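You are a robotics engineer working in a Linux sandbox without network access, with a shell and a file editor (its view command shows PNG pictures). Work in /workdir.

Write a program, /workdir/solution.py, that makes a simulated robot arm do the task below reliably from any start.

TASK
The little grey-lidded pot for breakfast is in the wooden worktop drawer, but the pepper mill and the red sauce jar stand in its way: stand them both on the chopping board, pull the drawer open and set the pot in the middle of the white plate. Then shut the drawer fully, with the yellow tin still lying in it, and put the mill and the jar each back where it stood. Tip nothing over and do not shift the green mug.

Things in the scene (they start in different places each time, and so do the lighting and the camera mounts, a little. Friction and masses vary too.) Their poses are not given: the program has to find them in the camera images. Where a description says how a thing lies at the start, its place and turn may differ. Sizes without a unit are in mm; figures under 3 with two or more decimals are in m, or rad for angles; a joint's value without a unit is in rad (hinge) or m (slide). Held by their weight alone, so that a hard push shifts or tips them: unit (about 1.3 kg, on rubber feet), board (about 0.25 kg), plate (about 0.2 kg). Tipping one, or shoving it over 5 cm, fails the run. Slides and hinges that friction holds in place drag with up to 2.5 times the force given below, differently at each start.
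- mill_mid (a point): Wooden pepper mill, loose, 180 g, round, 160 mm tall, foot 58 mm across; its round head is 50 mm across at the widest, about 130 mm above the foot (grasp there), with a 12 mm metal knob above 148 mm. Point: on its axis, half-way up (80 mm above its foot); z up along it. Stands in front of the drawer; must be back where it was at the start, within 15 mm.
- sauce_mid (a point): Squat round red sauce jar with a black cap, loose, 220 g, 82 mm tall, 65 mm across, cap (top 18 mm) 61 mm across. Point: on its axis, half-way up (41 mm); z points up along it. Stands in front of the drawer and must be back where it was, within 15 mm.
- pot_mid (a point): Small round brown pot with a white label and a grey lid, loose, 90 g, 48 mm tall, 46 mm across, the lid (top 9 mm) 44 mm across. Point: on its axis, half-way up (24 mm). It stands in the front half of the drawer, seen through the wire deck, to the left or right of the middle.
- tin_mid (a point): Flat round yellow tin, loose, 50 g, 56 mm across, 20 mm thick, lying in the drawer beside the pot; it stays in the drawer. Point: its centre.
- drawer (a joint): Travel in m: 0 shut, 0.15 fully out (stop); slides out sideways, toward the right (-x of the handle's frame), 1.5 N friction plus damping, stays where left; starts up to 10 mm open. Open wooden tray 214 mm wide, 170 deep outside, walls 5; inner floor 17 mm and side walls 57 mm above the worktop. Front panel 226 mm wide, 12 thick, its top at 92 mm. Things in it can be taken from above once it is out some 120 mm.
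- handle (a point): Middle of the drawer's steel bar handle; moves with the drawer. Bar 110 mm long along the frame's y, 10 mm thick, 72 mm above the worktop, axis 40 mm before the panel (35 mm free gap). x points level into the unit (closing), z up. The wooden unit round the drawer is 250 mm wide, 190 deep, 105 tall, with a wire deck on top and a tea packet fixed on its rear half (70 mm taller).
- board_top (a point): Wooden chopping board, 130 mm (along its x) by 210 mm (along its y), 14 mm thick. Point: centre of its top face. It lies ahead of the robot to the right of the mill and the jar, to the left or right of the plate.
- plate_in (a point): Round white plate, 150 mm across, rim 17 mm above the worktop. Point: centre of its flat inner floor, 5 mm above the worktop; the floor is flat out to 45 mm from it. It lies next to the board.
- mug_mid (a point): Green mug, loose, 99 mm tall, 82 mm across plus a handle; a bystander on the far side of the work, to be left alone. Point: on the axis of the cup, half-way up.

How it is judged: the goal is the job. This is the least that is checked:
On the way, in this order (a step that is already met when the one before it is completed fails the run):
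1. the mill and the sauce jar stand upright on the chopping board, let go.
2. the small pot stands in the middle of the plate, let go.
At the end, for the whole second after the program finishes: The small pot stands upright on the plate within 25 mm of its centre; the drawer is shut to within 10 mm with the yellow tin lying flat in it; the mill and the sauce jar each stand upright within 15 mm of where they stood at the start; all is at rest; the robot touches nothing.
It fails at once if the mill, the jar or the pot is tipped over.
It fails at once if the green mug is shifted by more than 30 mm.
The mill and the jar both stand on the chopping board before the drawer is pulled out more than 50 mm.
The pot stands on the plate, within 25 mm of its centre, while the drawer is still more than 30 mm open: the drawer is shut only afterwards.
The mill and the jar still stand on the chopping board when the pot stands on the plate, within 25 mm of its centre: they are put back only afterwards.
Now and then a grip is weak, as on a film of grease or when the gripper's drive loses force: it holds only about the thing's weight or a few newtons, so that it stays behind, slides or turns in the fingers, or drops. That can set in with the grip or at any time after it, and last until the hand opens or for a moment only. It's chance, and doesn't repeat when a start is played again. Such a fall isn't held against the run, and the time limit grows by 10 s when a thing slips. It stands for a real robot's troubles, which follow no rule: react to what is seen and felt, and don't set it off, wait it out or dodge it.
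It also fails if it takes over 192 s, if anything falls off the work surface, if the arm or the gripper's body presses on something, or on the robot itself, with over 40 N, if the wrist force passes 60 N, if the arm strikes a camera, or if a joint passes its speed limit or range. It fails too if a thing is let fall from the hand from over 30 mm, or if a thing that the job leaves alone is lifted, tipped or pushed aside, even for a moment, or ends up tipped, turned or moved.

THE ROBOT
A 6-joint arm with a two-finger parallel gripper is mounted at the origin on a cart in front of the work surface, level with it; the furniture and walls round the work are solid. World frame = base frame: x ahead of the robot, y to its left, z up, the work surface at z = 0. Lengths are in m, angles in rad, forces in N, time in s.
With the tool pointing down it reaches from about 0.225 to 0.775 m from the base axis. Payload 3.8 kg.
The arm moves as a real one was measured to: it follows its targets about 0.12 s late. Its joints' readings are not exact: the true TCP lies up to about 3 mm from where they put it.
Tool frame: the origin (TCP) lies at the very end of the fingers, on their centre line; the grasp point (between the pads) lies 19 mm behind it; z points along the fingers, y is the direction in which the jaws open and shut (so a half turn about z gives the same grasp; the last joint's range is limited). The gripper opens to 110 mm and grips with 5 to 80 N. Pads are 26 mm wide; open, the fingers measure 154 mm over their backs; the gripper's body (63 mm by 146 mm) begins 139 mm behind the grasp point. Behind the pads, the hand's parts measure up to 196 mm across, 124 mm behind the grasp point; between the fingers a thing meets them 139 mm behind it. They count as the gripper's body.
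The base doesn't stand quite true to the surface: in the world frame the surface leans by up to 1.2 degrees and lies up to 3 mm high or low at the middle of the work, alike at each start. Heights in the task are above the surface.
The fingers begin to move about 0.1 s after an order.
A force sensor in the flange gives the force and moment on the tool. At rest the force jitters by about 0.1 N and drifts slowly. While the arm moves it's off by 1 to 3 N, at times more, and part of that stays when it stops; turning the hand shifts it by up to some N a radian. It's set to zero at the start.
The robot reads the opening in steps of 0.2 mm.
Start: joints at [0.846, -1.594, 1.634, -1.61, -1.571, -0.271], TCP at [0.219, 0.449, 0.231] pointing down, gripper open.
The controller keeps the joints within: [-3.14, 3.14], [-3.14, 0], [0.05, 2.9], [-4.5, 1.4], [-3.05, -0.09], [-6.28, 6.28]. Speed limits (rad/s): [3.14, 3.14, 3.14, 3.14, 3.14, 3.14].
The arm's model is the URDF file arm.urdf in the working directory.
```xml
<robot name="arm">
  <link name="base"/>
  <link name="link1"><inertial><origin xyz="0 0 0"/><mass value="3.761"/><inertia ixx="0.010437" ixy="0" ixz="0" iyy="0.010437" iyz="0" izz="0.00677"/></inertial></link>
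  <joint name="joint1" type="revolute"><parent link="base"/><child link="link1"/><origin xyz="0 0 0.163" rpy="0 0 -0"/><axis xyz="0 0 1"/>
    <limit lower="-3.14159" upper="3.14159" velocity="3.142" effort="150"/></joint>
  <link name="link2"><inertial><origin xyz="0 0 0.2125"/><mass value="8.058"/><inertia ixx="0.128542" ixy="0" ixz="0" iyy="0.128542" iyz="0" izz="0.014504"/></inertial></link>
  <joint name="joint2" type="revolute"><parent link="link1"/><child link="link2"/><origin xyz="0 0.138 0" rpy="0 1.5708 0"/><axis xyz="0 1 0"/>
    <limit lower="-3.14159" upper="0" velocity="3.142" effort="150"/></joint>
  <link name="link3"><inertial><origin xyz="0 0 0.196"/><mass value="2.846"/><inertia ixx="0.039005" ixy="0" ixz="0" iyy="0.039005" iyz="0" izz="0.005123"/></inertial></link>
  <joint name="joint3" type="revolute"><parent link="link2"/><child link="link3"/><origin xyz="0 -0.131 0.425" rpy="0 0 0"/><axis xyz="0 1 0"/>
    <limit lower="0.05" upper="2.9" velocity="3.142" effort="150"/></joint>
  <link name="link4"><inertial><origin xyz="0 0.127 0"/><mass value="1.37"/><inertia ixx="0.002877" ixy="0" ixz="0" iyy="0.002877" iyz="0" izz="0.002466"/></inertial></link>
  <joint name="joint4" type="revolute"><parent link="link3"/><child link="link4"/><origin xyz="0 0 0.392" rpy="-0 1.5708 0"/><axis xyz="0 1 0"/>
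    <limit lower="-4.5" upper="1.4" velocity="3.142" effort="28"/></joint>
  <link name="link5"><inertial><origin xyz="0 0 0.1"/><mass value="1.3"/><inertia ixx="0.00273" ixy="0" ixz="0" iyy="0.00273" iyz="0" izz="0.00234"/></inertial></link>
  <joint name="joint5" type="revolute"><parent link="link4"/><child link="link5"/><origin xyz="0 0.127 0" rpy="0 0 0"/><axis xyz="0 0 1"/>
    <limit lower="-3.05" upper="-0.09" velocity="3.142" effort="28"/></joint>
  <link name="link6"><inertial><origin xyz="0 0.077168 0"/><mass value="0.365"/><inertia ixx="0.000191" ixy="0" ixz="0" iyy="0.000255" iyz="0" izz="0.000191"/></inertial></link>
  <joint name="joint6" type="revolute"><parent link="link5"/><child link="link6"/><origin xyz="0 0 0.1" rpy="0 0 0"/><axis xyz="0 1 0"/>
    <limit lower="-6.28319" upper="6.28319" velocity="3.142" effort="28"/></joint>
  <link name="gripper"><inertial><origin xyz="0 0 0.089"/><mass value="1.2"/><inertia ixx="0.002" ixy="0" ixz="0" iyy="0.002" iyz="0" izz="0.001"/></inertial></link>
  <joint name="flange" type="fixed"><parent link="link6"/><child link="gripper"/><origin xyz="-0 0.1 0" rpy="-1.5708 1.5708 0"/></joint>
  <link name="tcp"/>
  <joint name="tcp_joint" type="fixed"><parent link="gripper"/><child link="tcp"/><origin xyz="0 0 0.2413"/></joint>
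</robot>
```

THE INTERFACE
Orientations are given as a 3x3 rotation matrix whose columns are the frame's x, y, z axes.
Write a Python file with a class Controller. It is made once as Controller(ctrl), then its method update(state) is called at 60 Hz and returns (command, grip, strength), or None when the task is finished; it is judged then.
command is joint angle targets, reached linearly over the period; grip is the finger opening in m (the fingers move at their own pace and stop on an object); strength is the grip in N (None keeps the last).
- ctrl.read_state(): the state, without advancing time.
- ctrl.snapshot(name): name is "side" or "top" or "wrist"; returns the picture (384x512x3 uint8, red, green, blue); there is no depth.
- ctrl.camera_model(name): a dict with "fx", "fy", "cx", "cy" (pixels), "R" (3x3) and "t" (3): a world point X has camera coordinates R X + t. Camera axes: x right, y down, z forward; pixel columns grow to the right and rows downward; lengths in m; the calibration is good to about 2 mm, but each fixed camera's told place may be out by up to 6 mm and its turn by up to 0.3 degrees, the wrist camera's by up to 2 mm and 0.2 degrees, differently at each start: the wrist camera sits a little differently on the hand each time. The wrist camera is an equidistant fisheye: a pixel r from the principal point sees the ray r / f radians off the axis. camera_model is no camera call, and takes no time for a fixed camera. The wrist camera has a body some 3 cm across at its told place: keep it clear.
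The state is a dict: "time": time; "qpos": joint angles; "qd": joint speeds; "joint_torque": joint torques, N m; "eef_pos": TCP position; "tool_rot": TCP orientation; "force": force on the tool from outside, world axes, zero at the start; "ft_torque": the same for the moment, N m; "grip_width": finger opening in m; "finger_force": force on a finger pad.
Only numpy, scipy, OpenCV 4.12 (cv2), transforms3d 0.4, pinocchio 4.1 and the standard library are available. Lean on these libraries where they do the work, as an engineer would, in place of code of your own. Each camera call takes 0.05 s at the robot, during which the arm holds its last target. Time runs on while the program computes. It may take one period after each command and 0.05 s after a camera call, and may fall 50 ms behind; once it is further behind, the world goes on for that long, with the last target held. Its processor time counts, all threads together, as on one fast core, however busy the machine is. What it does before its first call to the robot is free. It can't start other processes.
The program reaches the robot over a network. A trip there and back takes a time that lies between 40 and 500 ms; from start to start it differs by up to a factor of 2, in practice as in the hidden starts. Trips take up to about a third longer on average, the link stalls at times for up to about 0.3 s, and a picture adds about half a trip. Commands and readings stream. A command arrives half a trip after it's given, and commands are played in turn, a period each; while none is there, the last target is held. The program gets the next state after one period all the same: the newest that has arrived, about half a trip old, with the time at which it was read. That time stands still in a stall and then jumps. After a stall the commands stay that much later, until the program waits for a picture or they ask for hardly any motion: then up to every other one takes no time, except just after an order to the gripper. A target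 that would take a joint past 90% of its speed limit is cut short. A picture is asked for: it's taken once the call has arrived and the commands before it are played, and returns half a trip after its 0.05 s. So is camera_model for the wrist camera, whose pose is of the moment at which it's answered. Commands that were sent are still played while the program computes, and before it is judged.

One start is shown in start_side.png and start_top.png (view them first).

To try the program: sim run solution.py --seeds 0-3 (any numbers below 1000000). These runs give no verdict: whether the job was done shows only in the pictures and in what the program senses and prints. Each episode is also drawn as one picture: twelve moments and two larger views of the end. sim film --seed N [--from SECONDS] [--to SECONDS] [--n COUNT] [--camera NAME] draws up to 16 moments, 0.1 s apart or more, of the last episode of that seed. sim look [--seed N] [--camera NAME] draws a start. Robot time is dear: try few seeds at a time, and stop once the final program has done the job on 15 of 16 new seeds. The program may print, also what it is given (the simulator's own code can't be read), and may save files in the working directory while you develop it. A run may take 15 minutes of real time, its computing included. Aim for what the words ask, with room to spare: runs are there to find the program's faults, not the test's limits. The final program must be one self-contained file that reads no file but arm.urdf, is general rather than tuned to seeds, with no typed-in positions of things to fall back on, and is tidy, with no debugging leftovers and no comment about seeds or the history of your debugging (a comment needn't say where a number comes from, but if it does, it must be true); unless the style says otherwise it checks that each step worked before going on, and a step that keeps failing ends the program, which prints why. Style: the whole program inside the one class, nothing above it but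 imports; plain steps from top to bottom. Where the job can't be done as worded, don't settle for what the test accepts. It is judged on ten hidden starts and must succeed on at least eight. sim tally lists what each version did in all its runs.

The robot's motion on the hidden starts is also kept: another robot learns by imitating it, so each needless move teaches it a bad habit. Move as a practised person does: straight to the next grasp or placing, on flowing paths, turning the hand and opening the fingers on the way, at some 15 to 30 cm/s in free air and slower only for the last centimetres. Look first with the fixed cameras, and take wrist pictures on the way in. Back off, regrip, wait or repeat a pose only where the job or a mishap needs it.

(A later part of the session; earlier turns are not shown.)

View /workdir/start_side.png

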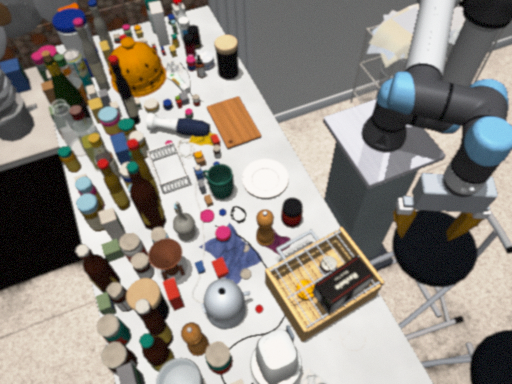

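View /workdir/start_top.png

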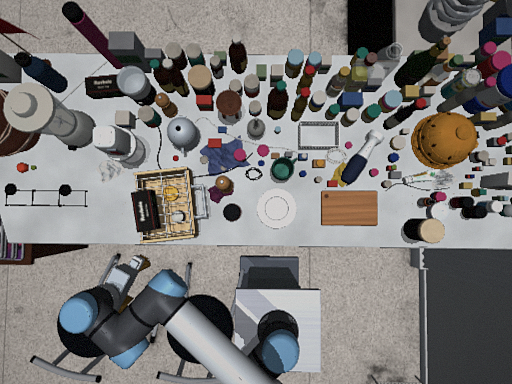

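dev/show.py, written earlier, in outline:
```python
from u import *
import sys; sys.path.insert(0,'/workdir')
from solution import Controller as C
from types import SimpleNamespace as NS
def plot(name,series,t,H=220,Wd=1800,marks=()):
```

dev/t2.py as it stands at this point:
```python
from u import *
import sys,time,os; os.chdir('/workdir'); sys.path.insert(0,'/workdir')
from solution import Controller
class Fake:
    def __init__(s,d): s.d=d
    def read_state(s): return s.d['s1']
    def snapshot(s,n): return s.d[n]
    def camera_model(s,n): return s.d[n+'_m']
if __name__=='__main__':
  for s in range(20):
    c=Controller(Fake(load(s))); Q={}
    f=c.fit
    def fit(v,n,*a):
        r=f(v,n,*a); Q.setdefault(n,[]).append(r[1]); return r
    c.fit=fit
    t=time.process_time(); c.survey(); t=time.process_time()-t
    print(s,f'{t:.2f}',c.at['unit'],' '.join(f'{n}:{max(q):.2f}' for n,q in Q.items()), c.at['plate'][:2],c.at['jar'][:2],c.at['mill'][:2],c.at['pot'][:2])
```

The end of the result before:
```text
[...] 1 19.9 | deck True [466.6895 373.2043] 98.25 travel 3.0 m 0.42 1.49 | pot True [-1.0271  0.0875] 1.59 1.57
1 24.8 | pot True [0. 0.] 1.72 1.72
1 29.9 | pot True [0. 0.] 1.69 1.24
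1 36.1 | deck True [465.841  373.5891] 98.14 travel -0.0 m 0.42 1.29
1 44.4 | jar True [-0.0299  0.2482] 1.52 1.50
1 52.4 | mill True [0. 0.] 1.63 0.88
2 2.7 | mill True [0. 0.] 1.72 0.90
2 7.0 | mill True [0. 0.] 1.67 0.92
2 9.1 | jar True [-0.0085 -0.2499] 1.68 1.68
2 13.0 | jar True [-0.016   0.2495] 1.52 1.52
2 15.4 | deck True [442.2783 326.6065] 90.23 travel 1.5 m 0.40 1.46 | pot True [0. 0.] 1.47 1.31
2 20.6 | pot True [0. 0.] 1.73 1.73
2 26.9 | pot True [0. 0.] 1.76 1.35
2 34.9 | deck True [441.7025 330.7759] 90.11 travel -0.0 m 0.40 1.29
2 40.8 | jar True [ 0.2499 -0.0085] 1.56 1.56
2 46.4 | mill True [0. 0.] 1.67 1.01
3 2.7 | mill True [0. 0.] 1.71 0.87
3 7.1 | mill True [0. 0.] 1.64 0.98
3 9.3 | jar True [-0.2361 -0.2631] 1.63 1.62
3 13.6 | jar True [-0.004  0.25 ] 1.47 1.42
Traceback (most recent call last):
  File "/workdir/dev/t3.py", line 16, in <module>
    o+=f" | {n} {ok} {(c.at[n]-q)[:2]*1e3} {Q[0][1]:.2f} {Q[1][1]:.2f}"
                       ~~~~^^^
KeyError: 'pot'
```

```bash
cd /workdir/dev; sed -i "s/c.at\[n\]-q)/c.at.get(n,q*0)-q)/" t3.py; cat > a7.py <<'E'
from show import *
import os; os.chdir('/workdir')
from t2 import Fake
c=C(Fake(load(0))); np.set_printoptions(precision=2,linewidth=220)
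for s in range(6):
    r=get(s)
    for p in r.pics:
        if p['fish'] and abs(p['hand'][3])<.5:
            v=C.make_view(p['img'],p['R'],p['t'],p['lens'],True); u,_=c.fit(v,'deck',p['at']['unit'],.012,.07)
            P=np.array([c.offset(u,x) for x in np.arange(-.008,.0081,.001)])
            print(s,u[1].round(4),c.score(v,'deck',P)); print('    soft',c.score(v,'deck',P,True))
for sg in (0,.6,.8,1.0):
  o=[]
  for s in range(20):
    d=load(s); c=C(Fake(d)); mv=c.make_view
    def mk(*a):
        v=mv(*a)
        if sg: v.edges=v.soft_edges=cv2.GaussianBlur(v.edges,(0,0),sg)
        return v
    c.make_view=mk; Q={}
    f=c.fit
    def fit(v,n,*a):
        r=f(v,n,*a); Q.setdefault(n,[]).append(r[1]); return r
    c.fit=fit; c.survey(); o.append(np.r_[c.at['plate'][:2]*1e3,np.degrees(c.at['unit'][3]),c.at['jar'][1]*1e3,[max(q) for q in Q.values()]])
  o=np.array(o); print(sg,o[:,4:].min(0)); print(o[:,:4].T.round(1))
E
OPENBLAS_NUM_THREADS=1 python3 a7.py
```

```text
0 0.3387 [0.33 0.33 0.35 0.36 0.37 0.39 0.4  0.43 0.45 0.43 0.41 0.4  0.39 0.35 0.32 0.29 0.28]
    soft [0.28 0.29 0.3  0.31 0.32 0.34 0.36 0.37 0.38 0.37 0.36 0.35 0.32 0.3  0.27 0.25 0.23]
0 0.3377 [0.29 0.3  0.31 0.33 0.36 0.38 0.39 0.41 0.42 0.4  0.38 0.38 0.36 0.33 0.3  0.28 0.26]
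    soft [0.26 0.26 0.27 0.29 0.31 0.33 0.35 0.36 0.37 0.35 0.34 0.33 0.31 0.28 0.25 0.23 0.22]
1 0.3732 [0.32 0.34 0.35 0.36 0.37 0.38 0.38 0.4  0.42 0.4  0.37 0.36 0.35 0.34 0.31 0.29 0.26]
    soft [0.26 0.28 0.3  0.31 0.32 0.33 0.34 0.35 0.35 0.34 0.32 0.31 0.29 0.27 0.25 0.23 0.21]
1 0.3736 [0.29 0.29 0.32 0.35 0.34 0.35 0.37 0.4  0.42 0.39 0.36 0.36 0.34 0.31 0.28 0.25 0.23]
    soft [0.25 0.25 0.27 0.29 0.29 0.31 0.32 0.34 0.35 0.34 0.32 0.31 0.29 0.26 0.23 0.21 0.19]
2 0.3266 [0.31 0.33 0.34 0.36 0.38 0.39 0.38 0.39 0.4  0.4  0.38 0.39 0.41 0.4  0.36 0.35 0.36]
    soft [0.28 0.29 0.3  0.31 0.33 0.34 0.34 0.34 0.34 0.34 0.34 0.34 0.34 0.34 0.32 0.31 0.3 ]
2 0.3308 [0.32 0.32 0.33 0.33 0.36 0.38 0.36 0.37 0.4  0.38 0.35 0.35 0.33 0.32 0.31 0.28 0.28]
    soft [0.29 0.28 0.29 0.3  0.31 0.32 0.33 0.34 0.34 0.33 0.31 0.3  0.29 0.27 0.25 0.24 0.24]
3 0.3531 [0.3  0.32 0.32 0.33 0.35 0.37 0.39 0.41 0.42 0.41 0.38 0.36 0.35 0.31 0.27 0.25 0.22]
    soft [0.25 0.26 0.28 0.29 0.31 0.33 0.35 0.36 0.36 0.35 0.34 0.31 0.29 0.26 0.23 0.21 0.19]
3 0.3521 [0.25 0.27 0.27 0.29 0.33 0.35 0.35 0.37 0.39 0.37 0.34 0.33 0.31 0.27 0.24 0.23 0.21]
    soft [0.22 0.23 0.24 0.26 0.28 0.3  0.32 0.33 0.33 0.33 0.31 0.29 0.27 0.23 0.21 0.19 0.18]
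4 0.3168 [0.3  0.33 0.36 0.38 0.4  0.42 0.41 0.43 0.44 0.41 0.37 0.36 0.36 0.33 0.3  0.26 0.25]
    soft [0.26 0.29 0.31 0.33 0.34 0.36 0.37 0.38 0.37 0.36 0.34 0.32 0.3  0.27 0.25 0.23 0.22]
4 0.3161 [0.28 0.3  0.3  0.29 0.32 0.35 0.33 0.36 0.38 0.36 0.32 0.31 0.29 0.27 0.24 0.22 0.22]
    soft [0.24 0.26 0.26 0.26 0.28 0.3  0.3  0.32 0.32 0.31 0.28 0.26 0.24 0.22 0.2  0.19 0.19]
5 0.3924 [0.3  0.3  0.3  0.33 0.36 0.39 0.4  0.42 0.44 0.41 0.37 0.34 0.34 0.33 0.3  0.27 0.25]
    soft [0.27 0.27 0.28 0.3  0.32 0.34 0.36 0.37 0.37 0.36 0.33 0.31 0.29 0.27 0.25 0.23 0.22]
5 0.3925 [0.28 0.28 0.28 0.28 0.31 0.33 0.33 0.35 0.38 0.35 0.31 0.32 0.3  0.27 0.23 0.2  0.2 ]
    soft [0.23 0.24 0.24 0.25 0.26 0.28 0.29 0.31 0.31 0.3  0.28 0.27 0.25 0.22 0.19 0.17 0.17]
0 [1.22 1.79 1.41 1.43 1.27 1.45 1.38]
[[ 450.   466.   389.   410.5  381.5  425.5  429.5  392.   417.5  506.5  421.5  399.5  438.   462.   447.5  439.5  422.   399.   456.5  428. ]
 [  29.5  -21.  -347.  -257.5 -273.5  -43.  -361.5 -359.  -105.    23.  -263.  -257.    61.5   29.  -308.5   25.5  -83.5 -345.    -5.5   30. ]
 [  88.2   96.6   88.4   93.2   88.2   91.1   91.6   90.5   96.1   95.    89.7   88.5   89.5   90.9   96.3   88.4   91.7   91.1   88.5   89. ]
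 [ 212.   234.4  202.9  202.9  182.   272.   155.   217.6  207.6  152.3  169.4  129.   216.4  157.8  195.8  226.1  160.   197.9  216.5  204.2]]
0.6 [1.22 1.74 1.38 1.41 1.24 1.38 1.36]
[[ 450.   466.   389.5  411.   383.   424.   429.   392.5  419.   504.   420.5  400.   439.5  461.5  447.   440.5  418.5  399.   456.5  428.5]
 [  29.5  -20.  -348.  -257.  -274.5  -44.5 -363.5 -357.5 -104.5   22.5 -262.  -257.5   63.    30.5 -307.5   26.5  -84.  -344.    -4.    30.5]
 [  88.4   96.9   88.4   93.1   88.4   91.1   91.5   90.5   96.1   94.7   89.7   88.9   89.4   91.1   96.1   89.1   91.7   91.6   88.5   89. ]
 [ 212.2  234.5  202.9  202.8  182.2  272.   154.9  217.6  207.6  152.3  169.3  128.9  216.6  158.1  196.1  225.7  160.   198.   216.5  204.1]]
0.8 [1.22 1.71 1.36 1.4  1.23 1.34 1.34]
[[ 450.   466.   390.   411.5  383.5  424.   428.   392.5  420.   504.   420.5  400.   439.5  461.5  447.   442.   419.   398.5  456.5  429. ]
 [  28.5  -19.  -348.5 -256.5 -276.5  -45.5 -363.5 -356.5 -104.5   22.  -261.5 -259.5   63.5   30.5 -307.    29.5  -84.  -343.    -3.    31. ]
 [  88.1   96.6   88.5   93.1   88.4   91.1   91.6   90.    96.1   94.7   89.7   88.9   89.4   91.1   95.8   89.1   91.7   91.8   88.5   89.2]
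 [ 212.   234.7  203.   202.8  182.2  272.   155.   218.   207.6  152.3  169.7  128.9  216.6  158.1  195.8  225.7  160.   197.8  216.5  204. ]]
1.0 [1.21 1.67 1.34 1.39 1.21 1.3  1.32]
[[ 449.5  465.5  390.   412.   384.   423.5  425.   392.5  420.   504.   420.5  399.5  439.5  461.5  447.5  443.   419.   398.   456.5  429.5]
 [  28.5  -18.5 -349.  -255.5 -276.5  -46.5 -363.5 -356.  -104.    22.  -261.  -259.5   63.5   30.5 -306.5   29.5  -84.  -342.5   -3.    31. ]
 [  88.1   96.6   88.9   93.1   88.4   90.8   91.6   90.    96.1   94.7   89.7   88.9   89.4   91.4   95.8   89.1   91.9   91.8   88.7   89.2]
 [ 212.   234.7  203.   202.8  182.2  271.9  155.1  218.   207.6  152.3  169.7  129.   216.6  158.3  195.8  225.7  160.3  197.3  216.8  204. ]]
```

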